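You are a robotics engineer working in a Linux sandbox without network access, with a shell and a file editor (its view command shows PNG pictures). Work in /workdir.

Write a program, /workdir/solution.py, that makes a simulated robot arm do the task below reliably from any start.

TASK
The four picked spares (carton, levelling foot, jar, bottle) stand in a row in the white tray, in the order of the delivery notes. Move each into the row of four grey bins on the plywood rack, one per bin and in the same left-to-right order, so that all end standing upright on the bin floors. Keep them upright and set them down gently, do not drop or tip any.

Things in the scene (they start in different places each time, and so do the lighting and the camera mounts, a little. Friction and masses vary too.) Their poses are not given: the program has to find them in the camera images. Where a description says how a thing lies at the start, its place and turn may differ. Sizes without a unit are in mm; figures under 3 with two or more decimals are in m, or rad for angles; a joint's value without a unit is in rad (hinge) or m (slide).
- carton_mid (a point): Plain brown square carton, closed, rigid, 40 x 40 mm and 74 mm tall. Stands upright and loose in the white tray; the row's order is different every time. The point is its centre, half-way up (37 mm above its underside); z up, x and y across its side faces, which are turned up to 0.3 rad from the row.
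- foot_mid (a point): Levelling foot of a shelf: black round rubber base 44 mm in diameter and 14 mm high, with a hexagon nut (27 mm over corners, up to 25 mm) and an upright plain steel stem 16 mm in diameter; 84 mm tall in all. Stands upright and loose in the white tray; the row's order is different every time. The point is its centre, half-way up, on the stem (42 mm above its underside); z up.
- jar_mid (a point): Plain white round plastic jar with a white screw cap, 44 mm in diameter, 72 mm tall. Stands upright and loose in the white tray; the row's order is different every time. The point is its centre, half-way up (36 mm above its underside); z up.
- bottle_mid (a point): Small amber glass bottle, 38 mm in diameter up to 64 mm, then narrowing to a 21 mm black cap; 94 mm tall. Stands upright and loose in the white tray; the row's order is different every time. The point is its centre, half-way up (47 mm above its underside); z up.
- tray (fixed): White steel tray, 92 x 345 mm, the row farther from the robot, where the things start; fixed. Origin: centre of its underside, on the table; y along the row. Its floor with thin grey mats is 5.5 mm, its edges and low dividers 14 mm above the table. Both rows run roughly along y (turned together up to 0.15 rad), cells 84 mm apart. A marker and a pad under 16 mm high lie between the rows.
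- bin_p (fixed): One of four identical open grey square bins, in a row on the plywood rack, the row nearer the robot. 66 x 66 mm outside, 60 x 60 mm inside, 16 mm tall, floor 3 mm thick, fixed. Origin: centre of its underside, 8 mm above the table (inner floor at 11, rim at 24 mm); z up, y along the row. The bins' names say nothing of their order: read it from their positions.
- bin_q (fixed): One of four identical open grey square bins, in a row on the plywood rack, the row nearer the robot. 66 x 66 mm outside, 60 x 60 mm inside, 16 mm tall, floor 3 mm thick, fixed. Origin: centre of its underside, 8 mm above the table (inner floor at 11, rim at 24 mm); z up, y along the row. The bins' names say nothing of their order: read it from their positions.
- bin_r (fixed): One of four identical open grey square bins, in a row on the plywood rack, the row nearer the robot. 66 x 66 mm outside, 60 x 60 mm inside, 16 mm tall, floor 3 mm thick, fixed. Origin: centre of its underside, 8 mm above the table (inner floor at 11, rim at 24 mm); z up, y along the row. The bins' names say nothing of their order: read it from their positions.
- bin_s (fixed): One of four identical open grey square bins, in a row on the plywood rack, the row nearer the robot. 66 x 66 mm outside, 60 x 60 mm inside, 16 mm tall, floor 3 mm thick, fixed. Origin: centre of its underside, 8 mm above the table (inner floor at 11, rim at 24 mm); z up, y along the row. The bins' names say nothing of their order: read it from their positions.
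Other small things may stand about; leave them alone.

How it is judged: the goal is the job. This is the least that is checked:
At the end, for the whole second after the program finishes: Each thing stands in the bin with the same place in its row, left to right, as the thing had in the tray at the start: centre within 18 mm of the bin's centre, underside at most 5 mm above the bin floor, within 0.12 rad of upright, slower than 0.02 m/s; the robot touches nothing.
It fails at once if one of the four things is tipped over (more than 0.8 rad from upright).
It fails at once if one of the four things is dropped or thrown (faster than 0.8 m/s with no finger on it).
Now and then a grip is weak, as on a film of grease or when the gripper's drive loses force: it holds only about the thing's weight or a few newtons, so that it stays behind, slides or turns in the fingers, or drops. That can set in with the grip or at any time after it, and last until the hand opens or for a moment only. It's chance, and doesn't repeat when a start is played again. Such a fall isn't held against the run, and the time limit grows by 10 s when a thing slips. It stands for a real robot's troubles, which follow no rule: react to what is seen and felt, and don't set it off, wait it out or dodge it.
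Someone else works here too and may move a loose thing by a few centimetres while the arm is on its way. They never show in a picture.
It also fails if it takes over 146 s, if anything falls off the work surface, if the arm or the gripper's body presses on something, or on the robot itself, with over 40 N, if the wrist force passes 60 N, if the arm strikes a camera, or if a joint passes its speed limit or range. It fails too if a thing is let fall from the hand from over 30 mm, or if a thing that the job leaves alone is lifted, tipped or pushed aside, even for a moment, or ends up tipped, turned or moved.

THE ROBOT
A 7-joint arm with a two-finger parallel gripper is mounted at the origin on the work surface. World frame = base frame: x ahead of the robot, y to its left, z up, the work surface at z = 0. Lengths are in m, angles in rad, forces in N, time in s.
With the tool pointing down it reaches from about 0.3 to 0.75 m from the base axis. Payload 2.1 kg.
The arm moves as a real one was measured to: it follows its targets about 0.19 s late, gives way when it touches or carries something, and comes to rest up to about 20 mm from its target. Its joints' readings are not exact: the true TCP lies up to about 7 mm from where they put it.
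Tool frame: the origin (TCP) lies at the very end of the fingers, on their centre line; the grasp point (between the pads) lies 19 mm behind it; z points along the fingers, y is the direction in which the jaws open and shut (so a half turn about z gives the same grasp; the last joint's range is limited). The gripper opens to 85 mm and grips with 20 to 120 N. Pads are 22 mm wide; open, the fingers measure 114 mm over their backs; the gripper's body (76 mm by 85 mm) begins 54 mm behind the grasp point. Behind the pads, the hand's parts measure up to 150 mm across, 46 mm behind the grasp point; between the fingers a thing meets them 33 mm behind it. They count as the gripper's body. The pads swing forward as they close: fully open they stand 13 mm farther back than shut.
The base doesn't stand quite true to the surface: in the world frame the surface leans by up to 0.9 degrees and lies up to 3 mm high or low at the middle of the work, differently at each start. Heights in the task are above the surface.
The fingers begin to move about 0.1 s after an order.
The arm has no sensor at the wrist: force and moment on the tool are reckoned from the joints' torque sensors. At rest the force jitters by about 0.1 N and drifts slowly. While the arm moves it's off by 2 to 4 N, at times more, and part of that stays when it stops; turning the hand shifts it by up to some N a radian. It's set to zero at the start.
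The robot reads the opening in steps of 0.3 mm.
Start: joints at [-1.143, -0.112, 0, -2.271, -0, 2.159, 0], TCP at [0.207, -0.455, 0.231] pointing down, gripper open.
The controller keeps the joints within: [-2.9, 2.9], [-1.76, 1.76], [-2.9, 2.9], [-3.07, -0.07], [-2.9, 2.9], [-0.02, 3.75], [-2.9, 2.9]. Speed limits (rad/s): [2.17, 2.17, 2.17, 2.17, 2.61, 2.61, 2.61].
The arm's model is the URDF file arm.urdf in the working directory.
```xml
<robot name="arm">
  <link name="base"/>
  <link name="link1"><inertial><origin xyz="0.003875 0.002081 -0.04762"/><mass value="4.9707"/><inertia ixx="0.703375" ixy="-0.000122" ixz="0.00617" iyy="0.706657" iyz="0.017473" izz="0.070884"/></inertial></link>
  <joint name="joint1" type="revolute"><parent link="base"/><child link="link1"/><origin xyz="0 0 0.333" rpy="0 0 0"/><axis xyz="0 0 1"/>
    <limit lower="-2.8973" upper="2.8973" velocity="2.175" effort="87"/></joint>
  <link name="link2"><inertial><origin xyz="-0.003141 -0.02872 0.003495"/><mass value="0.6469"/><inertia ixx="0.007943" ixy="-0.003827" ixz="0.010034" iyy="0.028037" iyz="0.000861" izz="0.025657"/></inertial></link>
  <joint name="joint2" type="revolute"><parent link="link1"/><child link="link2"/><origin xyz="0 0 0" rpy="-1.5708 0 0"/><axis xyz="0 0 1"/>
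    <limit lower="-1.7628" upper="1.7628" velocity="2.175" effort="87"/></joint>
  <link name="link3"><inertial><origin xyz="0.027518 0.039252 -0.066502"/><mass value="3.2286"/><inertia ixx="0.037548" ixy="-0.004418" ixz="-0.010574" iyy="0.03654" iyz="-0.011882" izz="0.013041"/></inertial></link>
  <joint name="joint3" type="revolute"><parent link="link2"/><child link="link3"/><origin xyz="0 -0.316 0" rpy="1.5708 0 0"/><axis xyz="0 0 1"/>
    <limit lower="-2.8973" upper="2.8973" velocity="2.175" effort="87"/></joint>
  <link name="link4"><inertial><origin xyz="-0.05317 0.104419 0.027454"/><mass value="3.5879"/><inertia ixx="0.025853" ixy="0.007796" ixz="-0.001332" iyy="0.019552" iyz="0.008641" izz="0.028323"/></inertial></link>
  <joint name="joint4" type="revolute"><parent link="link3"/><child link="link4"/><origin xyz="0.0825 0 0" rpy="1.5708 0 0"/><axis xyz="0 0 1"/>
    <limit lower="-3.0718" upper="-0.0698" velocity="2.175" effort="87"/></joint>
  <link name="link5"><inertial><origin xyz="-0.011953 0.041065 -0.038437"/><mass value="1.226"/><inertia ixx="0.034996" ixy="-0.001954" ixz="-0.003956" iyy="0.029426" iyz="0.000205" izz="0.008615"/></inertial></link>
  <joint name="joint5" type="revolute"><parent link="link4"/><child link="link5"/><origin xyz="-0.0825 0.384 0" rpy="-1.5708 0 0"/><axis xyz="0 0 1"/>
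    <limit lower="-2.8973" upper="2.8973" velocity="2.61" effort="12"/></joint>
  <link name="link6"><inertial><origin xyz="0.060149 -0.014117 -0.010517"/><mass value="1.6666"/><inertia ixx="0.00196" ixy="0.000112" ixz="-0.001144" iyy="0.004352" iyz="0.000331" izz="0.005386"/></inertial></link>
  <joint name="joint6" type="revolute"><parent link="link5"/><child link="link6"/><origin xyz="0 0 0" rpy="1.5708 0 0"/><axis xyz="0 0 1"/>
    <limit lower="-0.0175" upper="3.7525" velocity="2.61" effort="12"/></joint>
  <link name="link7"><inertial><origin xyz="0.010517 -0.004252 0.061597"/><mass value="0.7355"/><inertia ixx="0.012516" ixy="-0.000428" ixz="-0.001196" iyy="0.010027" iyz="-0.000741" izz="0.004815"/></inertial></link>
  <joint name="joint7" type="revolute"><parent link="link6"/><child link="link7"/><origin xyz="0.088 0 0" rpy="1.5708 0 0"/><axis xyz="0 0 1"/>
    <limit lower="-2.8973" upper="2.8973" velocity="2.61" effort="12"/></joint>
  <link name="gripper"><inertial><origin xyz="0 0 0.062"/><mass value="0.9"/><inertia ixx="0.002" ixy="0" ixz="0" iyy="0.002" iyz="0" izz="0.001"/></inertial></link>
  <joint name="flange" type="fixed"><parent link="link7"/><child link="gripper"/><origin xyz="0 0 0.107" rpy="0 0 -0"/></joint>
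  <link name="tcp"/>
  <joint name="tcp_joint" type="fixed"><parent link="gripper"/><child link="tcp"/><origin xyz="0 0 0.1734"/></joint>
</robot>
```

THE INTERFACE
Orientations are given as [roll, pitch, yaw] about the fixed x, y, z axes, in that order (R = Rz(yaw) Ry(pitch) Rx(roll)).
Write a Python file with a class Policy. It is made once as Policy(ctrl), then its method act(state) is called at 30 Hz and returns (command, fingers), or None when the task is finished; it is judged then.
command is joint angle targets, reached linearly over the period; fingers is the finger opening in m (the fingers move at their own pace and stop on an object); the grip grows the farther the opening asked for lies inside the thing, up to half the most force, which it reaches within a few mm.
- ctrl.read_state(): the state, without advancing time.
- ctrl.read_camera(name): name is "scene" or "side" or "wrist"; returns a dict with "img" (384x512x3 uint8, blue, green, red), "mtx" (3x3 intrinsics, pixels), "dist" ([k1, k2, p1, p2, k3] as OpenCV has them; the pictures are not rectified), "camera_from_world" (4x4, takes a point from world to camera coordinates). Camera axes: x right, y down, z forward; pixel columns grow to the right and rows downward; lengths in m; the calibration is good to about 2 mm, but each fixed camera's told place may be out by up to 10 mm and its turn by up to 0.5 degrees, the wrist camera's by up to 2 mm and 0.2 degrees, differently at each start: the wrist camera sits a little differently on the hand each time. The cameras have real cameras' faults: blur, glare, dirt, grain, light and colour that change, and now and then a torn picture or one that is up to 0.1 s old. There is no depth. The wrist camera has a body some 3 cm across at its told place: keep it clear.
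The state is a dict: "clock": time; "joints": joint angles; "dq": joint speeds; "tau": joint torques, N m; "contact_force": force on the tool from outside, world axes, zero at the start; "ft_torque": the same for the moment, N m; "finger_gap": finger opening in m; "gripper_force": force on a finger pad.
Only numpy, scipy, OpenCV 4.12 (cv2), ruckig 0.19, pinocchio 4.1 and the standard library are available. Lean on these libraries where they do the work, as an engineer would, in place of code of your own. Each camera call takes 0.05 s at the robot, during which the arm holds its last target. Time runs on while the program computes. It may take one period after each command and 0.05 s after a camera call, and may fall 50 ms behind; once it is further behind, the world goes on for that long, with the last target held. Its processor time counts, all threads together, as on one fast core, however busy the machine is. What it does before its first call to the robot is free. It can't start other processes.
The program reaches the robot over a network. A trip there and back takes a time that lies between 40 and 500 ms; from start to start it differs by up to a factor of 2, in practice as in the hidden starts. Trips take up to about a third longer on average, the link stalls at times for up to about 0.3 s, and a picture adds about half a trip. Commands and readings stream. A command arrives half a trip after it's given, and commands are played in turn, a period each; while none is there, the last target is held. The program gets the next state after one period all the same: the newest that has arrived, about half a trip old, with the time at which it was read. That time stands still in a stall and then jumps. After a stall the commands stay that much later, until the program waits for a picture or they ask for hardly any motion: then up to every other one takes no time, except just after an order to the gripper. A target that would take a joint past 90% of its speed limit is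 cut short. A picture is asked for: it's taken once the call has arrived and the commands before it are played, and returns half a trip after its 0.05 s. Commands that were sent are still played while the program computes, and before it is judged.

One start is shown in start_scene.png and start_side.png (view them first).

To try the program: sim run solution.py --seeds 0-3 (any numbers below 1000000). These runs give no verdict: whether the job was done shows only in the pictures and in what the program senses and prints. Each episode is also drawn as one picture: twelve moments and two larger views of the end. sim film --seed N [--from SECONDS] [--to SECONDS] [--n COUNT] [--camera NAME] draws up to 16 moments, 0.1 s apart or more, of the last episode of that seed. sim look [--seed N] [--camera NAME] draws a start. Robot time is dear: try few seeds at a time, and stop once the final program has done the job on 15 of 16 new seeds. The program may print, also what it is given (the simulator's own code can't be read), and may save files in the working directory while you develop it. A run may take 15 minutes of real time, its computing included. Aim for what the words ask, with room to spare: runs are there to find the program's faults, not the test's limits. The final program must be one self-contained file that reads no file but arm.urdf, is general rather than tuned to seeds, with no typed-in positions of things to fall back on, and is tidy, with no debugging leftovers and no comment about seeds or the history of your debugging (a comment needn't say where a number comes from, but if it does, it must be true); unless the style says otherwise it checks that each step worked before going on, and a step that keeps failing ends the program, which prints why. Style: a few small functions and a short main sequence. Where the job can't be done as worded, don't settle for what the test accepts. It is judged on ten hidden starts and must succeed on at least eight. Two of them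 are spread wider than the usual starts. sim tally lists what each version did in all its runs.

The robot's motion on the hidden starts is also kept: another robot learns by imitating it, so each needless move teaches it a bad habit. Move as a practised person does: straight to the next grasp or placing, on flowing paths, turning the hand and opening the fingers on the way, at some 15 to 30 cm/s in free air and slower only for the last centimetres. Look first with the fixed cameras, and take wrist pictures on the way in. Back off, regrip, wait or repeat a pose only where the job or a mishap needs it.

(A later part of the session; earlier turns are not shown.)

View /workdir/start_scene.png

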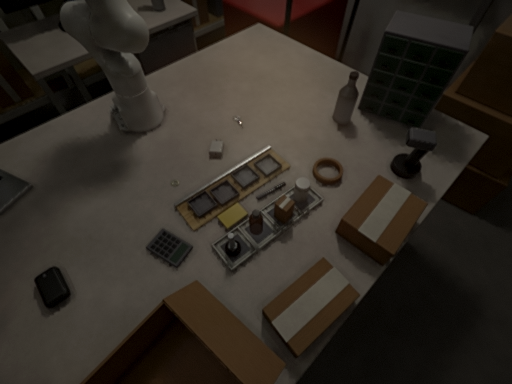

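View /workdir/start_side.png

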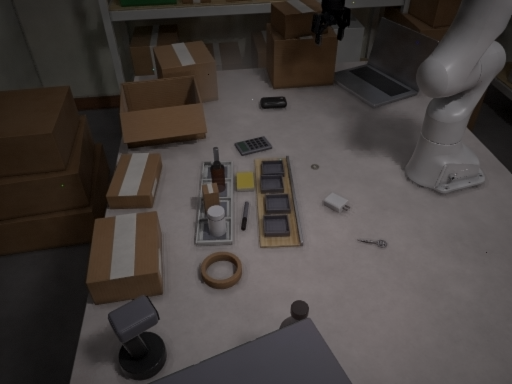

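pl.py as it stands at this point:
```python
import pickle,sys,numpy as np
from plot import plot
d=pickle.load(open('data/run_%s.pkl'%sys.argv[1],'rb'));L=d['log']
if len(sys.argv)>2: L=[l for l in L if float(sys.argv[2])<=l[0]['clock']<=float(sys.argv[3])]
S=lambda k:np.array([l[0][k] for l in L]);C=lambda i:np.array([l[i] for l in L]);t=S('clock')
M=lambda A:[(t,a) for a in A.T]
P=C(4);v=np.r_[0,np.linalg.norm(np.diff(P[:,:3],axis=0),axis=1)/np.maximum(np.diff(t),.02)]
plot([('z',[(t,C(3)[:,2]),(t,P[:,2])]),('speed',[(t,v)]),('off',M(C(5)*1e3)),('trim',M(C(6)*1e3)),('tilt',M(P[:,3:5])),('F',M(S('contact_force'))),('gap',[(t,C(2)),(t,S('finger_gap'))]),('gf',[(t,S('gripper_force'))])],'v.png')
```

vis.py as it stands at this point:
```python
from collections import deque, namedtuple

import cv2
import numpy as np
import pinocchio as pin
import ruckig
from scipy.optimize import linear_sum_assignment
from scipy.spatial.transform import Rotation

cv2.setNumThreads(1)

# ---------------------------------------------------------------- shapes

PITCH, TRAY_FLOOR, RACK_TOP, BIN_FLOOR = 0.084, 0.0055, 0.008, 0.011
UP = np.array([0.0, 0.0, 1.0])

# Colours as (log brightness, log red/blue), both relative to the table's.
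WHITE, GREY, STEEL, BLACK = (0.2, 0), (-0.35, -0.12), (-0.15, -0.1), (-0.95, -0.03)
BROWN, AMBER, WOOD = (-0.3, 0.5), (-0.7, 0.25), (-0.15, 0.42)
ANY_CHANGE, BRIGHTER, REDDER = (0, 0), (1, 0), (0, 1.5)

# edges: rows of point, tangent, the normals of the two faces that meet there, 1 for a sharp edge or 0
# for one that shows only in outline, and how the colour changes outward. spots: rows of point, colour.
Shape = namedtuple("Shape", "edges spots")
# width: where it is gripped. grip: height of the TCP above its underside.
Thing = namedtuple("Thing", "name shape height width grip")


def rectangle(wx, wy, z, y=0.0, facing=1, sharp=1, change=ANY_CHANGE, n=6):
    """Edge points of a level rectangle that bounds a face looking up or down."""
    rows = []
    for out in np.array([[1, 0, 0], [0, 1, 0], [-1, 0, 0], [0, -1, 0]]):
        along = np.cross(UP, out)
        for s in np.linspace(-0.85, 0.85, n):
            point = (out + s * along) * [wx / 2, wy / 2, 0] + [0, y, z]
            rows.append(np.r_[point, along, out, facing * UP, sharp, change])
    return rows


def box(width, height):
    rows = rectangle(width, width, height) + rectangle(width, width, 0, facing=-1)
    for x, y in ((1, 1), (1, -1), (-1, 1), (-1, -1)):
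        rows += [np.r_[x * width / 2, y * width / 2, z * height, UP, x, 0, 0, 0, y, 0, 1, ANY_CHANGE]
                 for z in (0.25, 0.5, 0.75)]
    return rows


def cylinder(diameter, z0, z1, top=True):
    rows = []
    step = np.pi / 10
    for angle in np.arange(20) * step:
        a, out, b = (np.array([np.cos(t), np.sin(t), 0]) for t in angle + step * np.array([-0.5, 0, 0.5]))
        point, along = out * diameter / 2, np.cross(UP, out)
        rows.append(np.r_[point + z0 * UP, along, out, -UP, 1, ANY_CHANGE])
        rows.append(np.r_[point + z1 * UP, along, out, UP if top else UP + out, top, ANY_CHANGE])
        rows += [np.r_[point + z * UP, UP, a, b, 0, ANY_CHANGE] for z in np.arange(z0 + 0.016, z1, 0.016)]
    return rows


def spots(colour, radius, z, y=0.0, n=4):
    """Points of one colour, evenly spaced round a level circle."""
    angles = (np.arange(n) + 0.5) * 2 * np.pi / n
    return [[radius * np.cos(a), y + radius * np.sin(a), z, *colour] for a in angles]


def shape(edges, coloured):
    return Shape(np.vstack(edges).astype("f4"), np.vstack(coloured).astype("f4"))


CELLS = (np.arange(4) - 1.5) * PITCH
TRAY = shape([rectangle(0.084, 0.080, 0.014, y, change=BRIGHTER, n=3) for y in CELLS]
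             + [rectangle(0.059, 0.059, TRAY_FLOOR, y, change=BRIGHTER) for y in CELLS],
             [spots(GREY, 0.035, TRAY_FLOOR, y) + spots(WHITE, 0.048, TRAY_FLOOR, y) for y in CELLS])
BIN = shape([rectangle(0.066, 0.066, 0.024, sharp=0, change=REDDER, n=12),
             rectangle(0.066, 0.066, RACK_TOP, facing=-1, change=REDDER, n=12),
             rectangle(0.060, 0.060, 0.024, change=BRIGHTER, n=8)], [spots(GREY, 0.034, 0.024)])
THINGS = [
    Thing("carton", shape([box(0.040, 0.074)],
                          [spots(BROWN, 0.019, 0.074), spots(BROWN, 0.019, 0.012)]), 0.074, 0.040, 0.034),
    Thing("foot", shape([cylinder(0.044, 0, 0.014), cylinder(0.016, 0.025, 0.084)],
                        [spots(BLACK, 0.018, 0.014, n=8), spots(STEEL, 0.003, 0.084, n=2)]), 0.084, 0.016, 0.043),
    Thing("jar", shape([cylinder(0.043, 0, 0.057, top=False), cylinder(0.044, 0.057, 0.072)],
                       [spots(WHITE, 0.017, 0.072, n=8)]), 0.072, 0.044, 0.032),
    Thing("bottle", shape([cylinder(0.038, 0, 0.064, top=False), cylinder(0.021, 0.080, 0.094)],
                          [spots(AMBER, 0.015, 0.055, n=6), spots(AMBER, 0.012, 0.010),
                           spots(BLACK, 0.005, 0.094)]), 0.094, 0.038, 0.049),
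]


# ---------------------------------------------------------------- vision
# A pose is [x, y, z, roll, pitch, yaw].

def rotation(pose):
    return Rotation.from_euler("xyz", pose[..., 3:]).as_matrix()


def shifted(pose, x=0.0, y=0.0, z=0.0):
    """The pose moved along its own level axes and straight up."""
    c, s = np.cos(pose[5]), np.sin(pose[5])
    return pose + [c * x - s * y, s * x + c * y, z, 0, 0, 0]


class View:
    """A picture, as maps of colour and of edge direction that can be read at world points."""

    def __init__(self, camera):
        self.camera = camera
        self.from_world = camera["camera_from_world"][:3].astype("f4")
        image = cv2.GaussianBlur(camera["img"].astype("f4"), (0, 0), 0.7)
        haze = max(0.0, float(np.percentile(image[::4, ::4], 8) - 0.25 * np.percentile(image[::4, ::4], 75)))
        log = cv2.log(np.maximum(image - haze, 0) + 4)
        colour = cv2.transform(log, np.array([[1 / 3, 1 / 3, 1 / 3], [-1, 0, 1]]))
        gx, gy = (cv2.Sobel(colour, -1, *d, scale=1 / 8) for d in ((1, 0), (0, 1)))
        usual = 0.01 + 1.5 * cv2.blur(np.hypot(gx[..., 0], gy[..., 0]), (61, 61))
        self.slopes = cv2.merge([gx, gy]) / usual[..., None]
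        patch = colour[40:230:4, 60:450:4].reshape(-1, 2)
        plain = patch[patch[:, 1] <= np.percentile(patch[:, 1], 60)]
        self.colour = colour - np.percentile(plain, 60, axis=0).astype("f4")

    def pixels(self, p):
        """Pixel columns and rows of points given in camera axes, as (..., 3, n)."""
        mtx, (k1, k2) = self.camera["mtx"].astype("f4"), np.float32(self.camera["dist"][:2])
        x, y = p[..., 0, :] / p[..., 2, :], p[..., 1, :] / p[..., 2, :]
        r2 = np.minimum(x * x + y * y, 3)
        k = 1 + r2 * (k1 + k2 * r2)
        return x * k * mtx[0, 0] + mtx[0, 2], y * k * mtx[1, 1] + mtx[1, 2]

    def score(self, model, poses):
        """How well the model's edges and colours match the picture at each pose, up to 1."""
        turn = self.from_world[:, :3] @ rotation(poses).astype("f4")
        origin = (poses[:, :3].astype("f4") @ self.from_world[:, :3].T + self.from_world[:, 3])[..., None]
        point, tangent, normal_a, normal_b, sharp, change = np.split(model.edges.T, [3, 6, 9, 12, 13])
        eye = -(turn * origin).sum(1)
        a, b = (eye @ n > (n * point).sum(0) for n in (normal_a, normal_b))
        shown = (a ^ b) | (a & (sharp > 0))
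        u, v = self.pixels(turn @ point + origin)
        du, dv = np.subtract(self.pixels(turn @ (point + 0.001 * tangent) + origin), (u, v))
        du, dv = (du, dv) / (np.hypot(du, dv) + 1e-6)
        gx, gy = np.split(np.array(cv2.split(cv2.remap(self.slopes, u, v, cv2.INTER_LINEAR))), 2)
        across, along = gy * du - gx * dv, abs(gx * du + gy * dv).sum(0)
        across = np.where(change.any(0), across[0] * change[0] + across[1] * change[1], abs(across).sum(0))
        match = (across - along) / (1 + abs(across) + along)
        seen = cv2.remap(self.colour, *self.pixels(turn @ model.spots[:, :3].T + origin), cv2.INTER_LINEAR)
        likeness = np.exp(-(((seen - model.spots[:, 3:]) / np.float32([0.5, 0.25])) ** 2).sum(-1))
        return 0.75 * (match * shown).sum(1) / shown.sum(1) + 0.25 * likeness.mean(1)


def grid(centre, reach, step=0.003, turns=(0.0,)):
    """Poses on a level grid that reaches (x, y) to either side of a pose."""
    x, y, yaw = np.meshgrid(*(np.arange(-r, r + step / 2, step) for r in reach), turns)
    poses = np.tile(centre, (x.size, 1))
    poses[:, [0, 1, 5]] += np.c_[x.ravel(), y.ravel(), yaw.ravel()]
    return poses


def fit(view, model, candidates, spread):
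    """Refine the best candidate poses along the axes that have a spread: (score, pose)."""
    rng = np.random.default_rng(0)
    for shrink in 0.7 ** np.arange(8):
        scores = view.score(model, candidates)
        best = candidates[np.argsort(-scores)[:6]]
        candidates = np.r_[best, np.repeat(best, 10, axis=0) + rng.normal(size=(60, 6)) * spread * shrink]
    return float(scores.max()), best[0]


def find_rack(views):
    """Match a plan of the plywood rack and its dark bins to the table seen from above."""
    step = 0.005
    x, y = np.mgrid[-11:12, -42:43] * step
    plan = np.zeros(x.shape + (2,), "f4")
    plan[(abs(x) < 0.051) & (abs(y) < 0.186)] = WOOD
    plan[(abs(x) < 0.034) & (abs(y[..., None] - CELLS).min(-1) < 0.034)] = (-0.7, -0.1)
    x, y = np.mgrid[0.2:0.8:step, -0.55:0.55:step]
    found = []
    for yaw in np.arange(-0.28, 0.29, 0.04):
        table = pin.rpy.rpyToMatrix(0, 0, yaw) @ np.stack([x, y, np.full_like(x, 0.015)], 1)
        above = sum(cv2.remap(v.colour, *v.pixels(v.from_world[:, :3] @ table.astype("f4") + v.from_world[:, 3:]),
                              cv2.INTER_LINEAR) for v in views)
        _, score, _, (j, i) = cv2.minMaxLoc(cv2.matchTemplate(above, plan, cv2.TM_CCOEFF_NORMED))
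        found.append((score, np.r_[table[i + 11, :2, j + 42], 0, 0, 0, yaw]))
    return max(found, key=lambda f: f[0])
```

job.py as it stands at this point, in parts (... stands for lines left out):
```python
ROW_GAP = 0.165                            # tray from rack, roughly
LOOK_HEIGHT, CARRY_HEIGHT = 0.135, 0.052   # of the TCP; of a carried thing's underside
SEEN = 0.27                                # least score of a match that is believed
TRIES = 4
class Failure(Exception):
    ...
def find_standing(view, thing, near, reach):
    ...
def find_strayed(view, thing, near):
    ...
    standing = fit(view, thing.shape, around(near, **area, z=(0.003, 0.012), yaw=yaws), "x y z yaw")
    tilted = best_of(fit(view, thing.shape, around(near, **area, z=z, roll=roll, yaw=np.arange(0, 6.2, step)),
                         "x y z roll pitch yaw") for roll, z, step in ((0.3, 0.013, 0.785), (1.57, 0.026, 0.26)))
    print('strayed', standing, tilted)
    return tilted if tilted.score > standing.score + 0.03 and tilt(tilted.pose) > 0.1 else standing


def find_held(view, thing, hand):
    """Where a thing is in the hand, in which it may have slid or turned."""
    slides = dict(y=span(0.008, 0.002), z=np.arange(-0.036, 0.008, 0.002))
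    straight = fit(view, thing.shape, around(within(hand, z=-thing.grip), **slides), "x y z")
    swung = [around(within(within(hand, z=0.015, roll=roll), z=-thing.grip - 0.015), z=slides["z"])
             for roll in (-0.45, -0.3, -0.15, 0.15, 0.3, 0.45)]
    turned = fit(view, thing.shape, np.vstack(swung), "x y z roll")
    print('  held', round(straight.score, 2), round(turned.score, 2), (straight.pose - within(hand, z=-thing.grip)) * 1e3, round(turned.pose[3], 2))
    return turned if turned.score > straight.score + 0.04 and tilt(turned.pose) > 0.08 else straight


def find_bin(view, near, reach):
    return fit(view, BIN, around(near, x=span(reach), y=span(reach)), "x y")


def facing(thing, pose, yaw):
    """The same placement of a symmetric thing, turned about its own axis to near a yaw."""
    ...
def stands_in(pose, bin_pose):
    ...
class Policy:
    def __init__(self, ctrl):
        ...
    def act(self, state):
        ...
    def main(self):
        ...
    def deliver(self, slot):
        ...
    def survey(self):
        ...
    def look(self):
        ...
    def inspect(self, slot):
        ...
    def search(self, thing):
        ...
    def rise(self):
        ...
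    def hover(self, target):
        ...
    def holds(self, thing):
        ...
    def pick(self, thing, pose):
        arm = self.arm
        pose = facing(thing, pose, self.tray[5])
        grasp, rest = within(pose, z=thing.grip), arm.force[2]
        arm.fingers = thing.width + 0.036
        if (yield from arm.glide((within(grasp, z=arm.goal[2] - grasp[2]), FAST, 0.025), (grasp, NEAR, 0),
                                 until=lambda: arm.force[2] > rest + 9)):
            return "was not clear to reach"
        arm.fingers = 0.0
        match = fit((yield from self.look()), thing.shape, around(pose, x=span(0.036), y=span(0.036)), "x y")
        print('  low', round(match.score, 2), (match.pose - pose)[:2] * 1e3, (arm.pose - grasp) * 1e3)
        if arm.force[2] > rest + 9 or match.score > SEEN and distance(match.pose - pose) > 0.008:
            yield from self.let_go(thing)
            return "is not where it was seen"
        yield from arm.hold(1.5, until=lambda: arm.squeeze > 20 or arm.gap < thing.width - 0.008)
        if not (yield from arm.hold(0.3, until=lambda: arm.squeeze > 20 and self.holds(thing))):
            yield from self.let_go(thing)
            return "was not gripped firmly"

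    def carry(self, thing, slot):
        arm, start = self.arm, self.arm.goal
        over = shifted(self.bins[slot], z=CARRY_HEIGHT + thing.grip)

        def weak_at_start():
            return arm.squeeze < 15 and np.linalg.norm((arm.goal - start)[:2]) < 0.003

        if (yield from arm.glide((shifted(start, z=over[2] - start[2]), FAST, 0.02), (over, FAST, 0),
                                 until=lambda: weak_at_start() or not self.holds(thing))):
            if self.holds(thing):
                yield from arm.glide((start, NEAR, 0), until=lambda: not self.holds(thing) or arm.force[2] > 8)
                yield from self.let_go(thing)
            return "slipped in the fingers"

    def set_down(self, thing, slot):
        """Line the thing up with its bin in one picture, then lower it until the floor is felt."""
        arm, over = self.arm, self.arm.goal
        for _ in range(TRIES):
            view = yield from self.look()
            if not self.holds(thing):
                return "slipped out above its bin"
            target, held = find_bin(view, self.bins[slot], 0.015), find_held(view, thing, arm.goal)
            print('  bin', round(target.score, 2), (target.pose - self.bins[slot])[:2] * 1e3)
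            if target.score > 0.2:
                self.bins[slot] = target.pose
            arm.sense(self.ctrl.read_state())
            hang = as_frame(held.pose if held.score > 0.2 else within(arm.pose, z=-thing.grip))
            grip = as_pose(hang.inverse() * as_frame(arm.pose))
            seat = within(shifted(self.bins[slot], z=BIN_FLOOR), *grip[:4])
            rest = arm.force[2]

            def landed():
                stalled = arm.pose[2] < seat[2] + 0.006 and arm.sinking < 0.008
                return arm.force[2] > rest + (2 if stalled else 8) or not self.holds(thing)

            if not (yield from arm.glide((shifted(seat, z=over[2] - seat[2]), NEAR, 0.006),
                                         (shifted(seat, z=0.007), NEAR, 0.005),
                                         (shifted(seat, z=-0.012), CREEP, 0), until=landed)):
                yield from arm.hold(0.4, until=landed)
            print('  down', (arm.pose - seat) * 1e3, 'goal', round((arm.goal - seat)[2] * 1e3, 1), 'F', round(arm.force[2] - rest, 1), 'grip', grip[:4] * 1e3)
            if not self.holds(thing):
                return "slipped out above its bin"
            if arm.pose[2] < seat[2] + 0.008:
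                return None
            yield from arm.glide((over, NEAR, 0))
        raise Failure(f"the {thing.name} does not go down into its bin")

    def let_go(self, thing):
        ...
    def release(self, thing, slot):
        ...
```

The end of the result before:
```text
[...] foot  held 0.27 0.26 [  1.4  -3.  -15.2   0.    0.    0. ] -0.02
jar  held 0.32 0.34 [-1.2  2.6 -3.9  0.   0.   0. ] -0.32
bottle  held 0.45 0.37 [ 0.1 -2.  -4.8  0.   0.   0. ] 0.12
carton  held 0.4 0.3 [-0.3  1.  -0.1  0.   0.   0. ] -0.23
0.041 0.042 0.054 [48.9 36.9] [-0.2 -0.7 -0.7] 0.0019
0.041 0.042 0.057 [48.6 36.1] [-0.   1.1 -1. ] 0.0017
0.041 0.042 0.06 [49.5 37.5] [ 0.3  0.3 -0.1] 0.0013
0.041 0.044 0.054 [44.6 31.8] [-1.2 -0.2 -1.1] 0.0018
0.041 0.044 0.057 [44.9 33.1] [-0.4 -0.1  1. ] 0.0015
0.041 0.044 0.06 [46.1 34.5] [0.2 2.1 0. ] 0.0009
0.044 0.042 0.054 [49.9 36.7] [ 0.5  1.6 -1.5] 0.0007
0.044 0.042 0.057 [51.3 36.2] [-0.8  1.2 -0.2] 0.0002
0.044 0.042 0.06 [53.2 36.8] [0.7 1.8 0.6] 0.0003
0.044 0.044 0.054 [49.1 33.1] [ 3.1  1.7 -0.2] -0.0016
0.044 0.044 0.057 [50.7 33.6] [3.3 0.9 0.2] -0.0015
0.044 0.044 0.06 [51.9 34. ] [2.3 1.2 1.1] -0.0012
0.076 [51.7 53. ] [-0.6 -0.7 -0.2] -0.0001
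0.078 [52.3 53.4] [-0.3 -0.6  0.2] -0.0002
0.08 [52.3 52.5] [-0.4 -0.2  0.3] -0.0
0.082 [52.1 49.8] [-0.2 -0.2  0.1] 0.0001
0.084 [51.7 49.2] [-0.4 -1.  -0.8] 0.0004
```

```bash
cd /workdir; python3 - <<'E'
def sub(a,b):
    global s
    assert a in s,a
    s=s.replace(a,b)
s=open('vis.py').read()
sub("cylinder(0.043, 0, 0.057, 0), cylinder(0.044, 0.057, 0.072)","cylinder(0.044, 0, 0.058, 0, DARKER), cylinder(0.042, 0.060, 0.072)")
sub("0.021, 0.080","0.021, 0.078")
open('vis.py','w').write(s)
s=open('job.py').read()
a=s.index("def find_held");b=s.index("def find_bin")
s=s[:a]+'''def find_held(view, thing, expected):
    """Where a thing is in the hand, in which it may have slid or turned."""
    slides, pivot = np.arange(-0.036, 0.008, 0.002), thing.grip + 0.015
    straight = fit(view, thing.shape, around(expected, x=span(0.002, 0.002), z=slides), "x z")
    swung = [around(within(within(expected, z=pivot, roll=roll), z=-pivot), z=slides) for roll in span(0.45, 0.15)]
    turned = fit(view, thing.shape, np.vstack(swung), "x y z roll")
    print('  held', round(straight.score, 2), round(turned.score, 2), (straight.pose - expected) * 1e3, round(turned.pose[3], 2))
    return turned if turned.score > straight.score + 0.08 else straight


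'''+s[b:]
sub("find_held(view, thing, self.arm.pose)","find_held(view, thing, expected)")
sub("        target, held =","        expected = within(self.arm.pose, y=self.off_centre, z=-thing.grip)\n        target, held =")
sub('''            return "is not where it was seen"
''','''            return "is not where it was seen"
        self.off_centre = as_frame(pose).actInv(match.pose[:3])[1] if match.score > SEEN else 0.0
''')
sub("shifted(self.bins[slot], z=BIN_FLOOR + thing.grip)","shifted(self.bins[slot], y=-self.off_centre, z=BIN_FLOOR + thing.grip)")
sub("shifted(self.bins[slot], z=CARRY_HEIGHT + thing.grip)","shifted(seat, z=CARRY_HEIGHT - BIN_FLOOR)")
open('job.py','w').write(s)
E
cat vis.py arm.py job.py devwrap.py > dev.py; sim run dev.py --seeds 10-15 | cut -c1-170
```

```text
seed 10: ran (28.16 s)
  peaks (forces smoothed over 0.04 s; joint_speed as a share of its limit): {'wrist_N': 16.0, 'joint_speed': 0.5}
  printed:
    log 15756447043
    survey 0.49 [(0.28, array([166.4, -20.8,   0. ,   0. ,   0. , -34.7])), (0.32, array([162.6, -11.5,   0. ,   0. ,   0. , -16.8]))]
    0 jar [36.6 51.6 24.8  8.2 51.8 13.5] tray [ 619.3    8.4   -2.3 -109.2] off [-0.8 -0.6  0. ]
      low 0.39 [0.4 0.3] [-1.3  0.1 -0.9 -4.1  2.8  2.4]
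      down [-2.8  0.6  5.1 -2.3  6.2  1.5] goal 1.9 F [-3.4  0.8 11.2] 71
      placed 0.44 [ 1.4 -0.9]
    1 bottle [47.4 52.3 28.1 18.5  0.  55.7] tray [ 619.1    8.6   -1.7 -109.9] off [7.9 4.5 0. ]
      low 0.54 [ 0.3 -0.1] [-0.9 -0.1 -1.1 -5.4  3.   1.2]
      down [ 1.3  0.5  0.2 -3.8  4.1  3. ] goal -6.4 F [-1.1  0.6  3.6] 40
      placed 0.53 [3.  0.2]
    2 foot [44.  51.1 24.1 42.   0.   0. ] tray [ 619.3    8.9   -2.2 -109.4] off [-6.9 -6.5  0. ]
      low 0.38 [0.1 0.6] [-1.   1.2 -1.3 -5.7  2.8  2.9]
      down [ 0.9  0.4 -0.8 -4.9  4.8  1.8] goal -7.2 F [-3.2 -0.1  3.5] 39
      placed 0.38 [ 1.8 -0.2]
    3 carton [32.2 48.3 54.6  0.   0.   0. ] tray [ 618.9    9.3   -0.5 -110.6] off [ -3.8   1.1 121.5]
      low 0.48 [ 1.3 -0.9] [-0.8  0.1 -0.7 -6.   2.7  1.7]
      down [ 0.8  0.8  0.9 -5.3  2.8  2. ] goal -6.4 F [-1.   0.5  2.6] 61
      placed 0.48 [0.3 1.4]
    All four things stand in their bins.
seed 11: ran (27.24 s)
  peaks (forces smoothed over 0.04 s; joint_speed as a share of its limit): {'wrist_N': 8.43, 'joint_speed': 0.49}
  printed:
    log 15756197810
    survey 0.56 [(0.23, array([160.7, -20.9,   0. ,   0. ,   0. , -22.5])), (0.23, array([174. , -16.8,   0. ,   0. ,   0. , -10.4]))]
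    0 jar [32.1 45.1 21.1 10.8 45.3 13.9] tray [ 594.8  -65.1   -2.8 -146.5] off [8.3 2.8 0. ]
      low 0.21 [-0.1  0.3] [-1.3  0.1 -0.4 -4.1  2.9  0.5]
      down [ 1.6 -0.6 -0.1 -2.5  1.8  1.5] goal -6.4 F [-2.1  0.7  4.4] 61
      placed 0.22 [3.1 1.2]
    1 carton [44.8 33.5 44.3  7.   0.  18.1] tray [ 594.9  -64.3   -2.1 -145.6] off [  -5.1    6.  -214.8]
      low 0.45 [-0.6  0.5] [-1.2 -1.  -1.8 -5.7  2.9  0.8]
      down [ 1.1 -0.1 -1.4 -3.1  3.9  2.2] goal -5.6 F [-3.5  0.5  7.6] 63
      placed 0.38 [1.9 0.8]
    2 foot [48.4 41.4  0.  37.2  0.  20.6] tray [ 594.7  -64.2   -3.3 -145.4] off [-6.8  3.6  0. ]
      low 0.36 [-0.3  1. ] [-0.8  0.3 -1.9 -5.9  3.1  1.6]
      down [ 1.2  0.4 -3.  -4.1  5.4  2.6] goal -7.2 F [-3.3 -0.1  7.7] 62
      placed 0.28 [3.3 1.8]
    3 bottle [34.2 35.6  0.   0.   0.  47.4] tray [ 595.2  -64.1   -4.9 -144.2] off [-9.   7.1  0. ]
      low 0.48 [ 0.  -0.1] [-0.7  0.6 -1.7 -6.9  2.9  1.7]
      down [ 2.3  0.4 -2.5 -4.6  2.   1.6] goal -8.9 F [-1.3  0.1  2.7] 60
      placed 0.4 [3.9 1.7]
    All four things stand in their bins.
seed 12: ran (28.37 s, 0.08 s of it while the program computed)
  peaks (forces smoothed over 0.04 s; joint_speed as a share of its limit): {'wrist_N': 8.61, 'joint_speed': 0.58}
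  printed:
    log 15755757902
    survey 0.62 [(0.29, array([161.6,   7.7,   0. ,   0. ,   0. , -12.2])), (0.28, array([162.9,   9. ,   0. ,   0. ,   0. ,  -4.3]))]
    0 foot [34.5 49.9 20.5 44.5 31.  23.5] tray [678.1 -27.    3.8  22.5] off [-4.1 -3.3  0. ]
      low 0.41 [ 0.5 -0.5] [-0.8  1.2 -0.9 -4.2  3.2  2.1]
      down [ 1.  -0.3 -0.9 -2.8  2.9  1.2] goal -7.2 F [-3.7  0.2  9.2] 59
      placed 0.33 [1.1 2.5]
    1 jar [40.9 42.5 25.3  0.  47.4 16. ] tray [677.3 -26.9   4.8  25.7] off [ 6.8 -2.4  0. ]
      low 0.36 [-0.6  2.5] [-0.5  0.5 -1.5 -4.7  3.2  1.2]
      down [ 1.3 -0.1 -3.2 -3.1  2.8  1.1] goal -9.7 F [-4.7  2.4  2.6] 62
      placed 0.41 [1.3 2.1]
    2 carton [43.5 39.9 52.8  0.   0.  18. ] tray [677.5 -26.2   3.   25. ] off [  7.4   4.9 232.4]
      low 0.49 [ 0.2 -0.1] [-0.6 -0.4 -1.5 -4.7  3.3  1.6]
      down [ 0.6  0.  -6.1 -3.5  3.1  1.7] goal -13.1 F [-1.8  2.7  3.2] 60
      placed 0.46 [-0.1  1.4]
    3 bottle [34.1 43.9  0.   0.   0.  47.9] tray [676.8 -25.2   5.7  25.5] off [ 8.8 -4.5  0. ]
      low 0.43 [0.7 0. ] [-0.7  0.9 -1.5 -6.   3.1  2.5]
      down [ 1.5  0.7 -3.  -4.3  2.3  2.6] goal -11.4 F [-3.8  2.3  2.7] 60
      placed 0.36 [1.2 3.3]
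    All four things stand in their bins.
seed 13: ran (26.09 s)
  peaks (forces smoothed over 0.04 s; joint_speed as a share of its limit): {'wrist_N': 6.76, 'joint_speed': 0.53}
  printed:
    log 15756389694
    survey 0.66 [(0.31, array([167.7, -10.8,   0. ,   0. ,   0. ,   7.9])), (0.31, array([164.7, -10.9,   0. ,   0. ,   0. ,  10.6]))]
    0 foot [35.  45.8 23.1 39.1 23.8 21.4] tray [649.9  33.9   0.  -76.6] off [-8.1  5.3  0. ]
      low 0.37 [ 0.4 -0.4] [-0.8  1.2 -0.7 -4.7  3.1  2. ]
      down [ 1.  -0.1  0.9 -3.1  4.8  1. ] goal -5.6 F [1.9 2.5 2.9] 58
      placed 0.34 [2.7 0.8]
    1 carton [42.9 44.2 55.3  0.  25.9 17.6] tray [649.8  34.5  -0.5 -77.9] off [  -8.8    2.2 -205.1]
      low 0.52 [ 0.3 -0.2] [-1.3 -1.2 -1.1 -6.5  2.5  0.8]
      down [ 0.5  0.5  1.5 -4.1  3.7  2.2] goal -3.9 F [-1.4  0.8  9.2] 61
      placed 0.57 [1.8 0.7]
    2 bottle [41.4 46.1  0.   0.  21.4 54.1] tray [649.9  34.9  -0.4 -76.3] off [-3.7 -0.4  0. ]
      low 0.52 [-0.1  0.4] [-0.6  1.3 -1.7 -6.8  2.8  2.5]
      down [ 1.7  0.6 -0.3 -4.8  1.6  2.1] goal -8.9 F [2.1 2.1 3.6] 61
      placed 0.5 [3.9 0.6]
    3 jar [27.8 47.7  0.   0.  50.7  0. ] tray [649.5  35.2   1.2 -76.6] off [-6.3  0.6  0. ]
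      low 0.39 [0.1 0.8] [ 1.1  0.8 24.6 -7.2  0.7  2.8]
      down [158.1 -16.6  -6.6  -7.3   1.3   1.2] goal -5.5 F [0.7 2.6 8.5] 41
      placed 0.24 [2.8 2.3]
    All four things stand in their bins.
seed 14: ran (29.35 s)
  peaks (forces smoothed over 0.04 s; joint_speed as a share of its limit): {'wrist_N': 9.91, 'joint_speed': 0.52}
  printed:
    log 15797853342
    survey 0.6 [(0.31, array([160.2,  17.6,   0. ,   0. ,   0. ,  -9.5])), (0.28, array([170.3,  11.5,   0. ,   0. ,   0. , -13.3]))]
    0 carton [29.5 47.5 42.4 11.5 25.4 23.2] tray [634.8 -55.9   1.   96.1] off [  -6.9    5.3 -268.4]
      low 0.41 [-0.1 -0.6] [-1.   0.8  0.4 -5.3  2.8 -0.2]
      down [ 0.8 -0.7  0.1 -3.2  2.7  2.8] goal -8.1 F [-4.6 -0.1  4.1] 61
      placed 0.45 [0.9 1.3]
    1 jar [45.5 47.7  0.  16.4 45.1 21.8] tray [634.  -55.7   1.2 104.6] off [ 3.8 -3.   0. ]
      low 0.3 [0. 0.] [-0.4  1.1  0.1 -5.1  2.7  2. ]
      down [ 1.8 -0.3 -2.5 -3.7  1.   1.9] goal -13.1 F [-3.1  1.7  3. ] 61
      placed 0.38 [2.1 1.3]
    2 bottle [47.1 44.4  0.  22.9  0.  44.1] tray [634.  -54.9   0.7 104.2] off [-5.2 -7.3  0. ]
      low 0.5 [0.7 0.1] [-0.7  1.6 -0.4 -5.4  2.9  2.9]
      down [ 1.8 -0.  -2.7 -3.5  2.2  1.4] goal -10.6 F [-1.9  0.7  3.7] 61
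      placed 0.39 [3.1 0.5]
    3 foot [33.1 42.1  0.  40.1  0.   0. ] tray [633.7 -54.7   2.4 106.2] off [-3.2  2.6  0. ]
      low 0.33 [0.8 0.4] [-0.8  1.3 -0.7 -5.9  2.7  2.1]
      down [ 2.6  0.3 -4.9 -3.9  0.5  1.5] goal -15.0 F [-1.1  0.1  3.1] 58
      placed 0.27 [3.7 1. ]
    All four things stand in their bins.
seed 15: ran (28.53 s, 0.17 s of it while the program computed)
  peaks (forces smoothed over 0.04 s; joint_speed as a share of its limit): {'wrist_N': 6.66, 'joint_speed': 0.52}
  printed:
    log 15801162940
    survey 0.64 [(0.3, array([167.2, -28.1,   0. ,   0. ,   0. , -10.5])), (0.31, array([162.4, -14. ,   0. ,   0. ,   0. , -19.2]))]
    0 jar [36.4 50.  21.9 12.3 42.4 21. ] tray [ 621.6   89.3   -1.3 -143.3] off [ 3.3 -4.4  0. ]
      low 0.33 [-0.7  3. ] [-1.2  0.  -1.  -4.6  3.1  2.6]
      down [ 0.4  0.7  0.1 -3.7  5.7  2.7] goal -4.7 F [-1.4 -1.   7.4] 63
      placed 0.37 [0.7 0.4]
    1 bottle [46.  47.4 27.1 21.1  0.  40.1] tray [ 621.5   89.7   -2.1 -141.9] off [-2.   5.6  0. ]
      low 0.36 [-0.   0.2] [-0.7  1.5 -1.7 -5.7  2.9  2.2]
      down [ 1.1  0.5 -1.8 -4.8  4.1  2. ] goal -8.1 F [-0.  -0.7  3.9] 60
      placed 0.36 [1.1 2.3]
    2 carton [45.5 51.1 48.6 10.1  0.   0. ] tray [ 621.5   90.2   -0.9 -142.6] off [ -2.8   0.2 185.5]
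      low 0.47 [ 0.3 -0.5] [-0.9  0.4 -0.8 -5.6  2.8  3.2]
      down [ 1.2  0.4 -0.4 -5.1  2.2  1.6] goal -7.2 F [-3.   0.1  6. ] 62
      placed 0.5 [-0.3  1.5]
    3 foot [34.5 48.7  0.  34.6  0.   0. ] tray [ 621.6   90.1   -0.4 -140.9] off [-7.1 -4.1  0. ]
      low 0.3 [ 0.4 -0.7] [-0.8  0.7 -1.5 -7.3  2.1  3.1]
      down [ 1.2  0.8 -2.  -6.4  1.9  1.8] goal -9.7 F [ 0.3 -0.7  2.5] 59
      placed 0.32 [0.2 1. ]
    All four things stand in their bins.
seed 10 drawn, picture: /workdir/pics/film_19_10.png
seed 11 drawn, picture: /workdir/pics/film_19_11.png
seed 12 drawn, picture: /workdir/pics/film_19_12.png
seed 13 drawn, picture: /workdir/pics/film_19_13.png
seed 14 drawn, picture: /workdir/pics/film_19_14.png
seed 15 drawn, picture: /workdir/pics/film_19_15.png
6 run
```

```bash
cd /workdir; python3 pl.py 15756389694 17 27; cp v.png v1.png; python3 pl.py 15756447043 2 14; python3 - <<'E'
import pickle,cv2,numpy as np
R=[]
for f,I in(('15756389694',(9,10,11)),('15756447043',(0,1,2)),('15756197810',(0,1,2))):
    d=pickle.load(open('data/run_%s.pkl'%f,'rb'));R.append(np.hstack([d['pics'][2+i][2]['img'] for i in I]))
cv2.imwrite('v0.png',np.vstack(R))
E
```

View /workdir/v.png

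View /workdir/v1.png

View /workdir/v0.png

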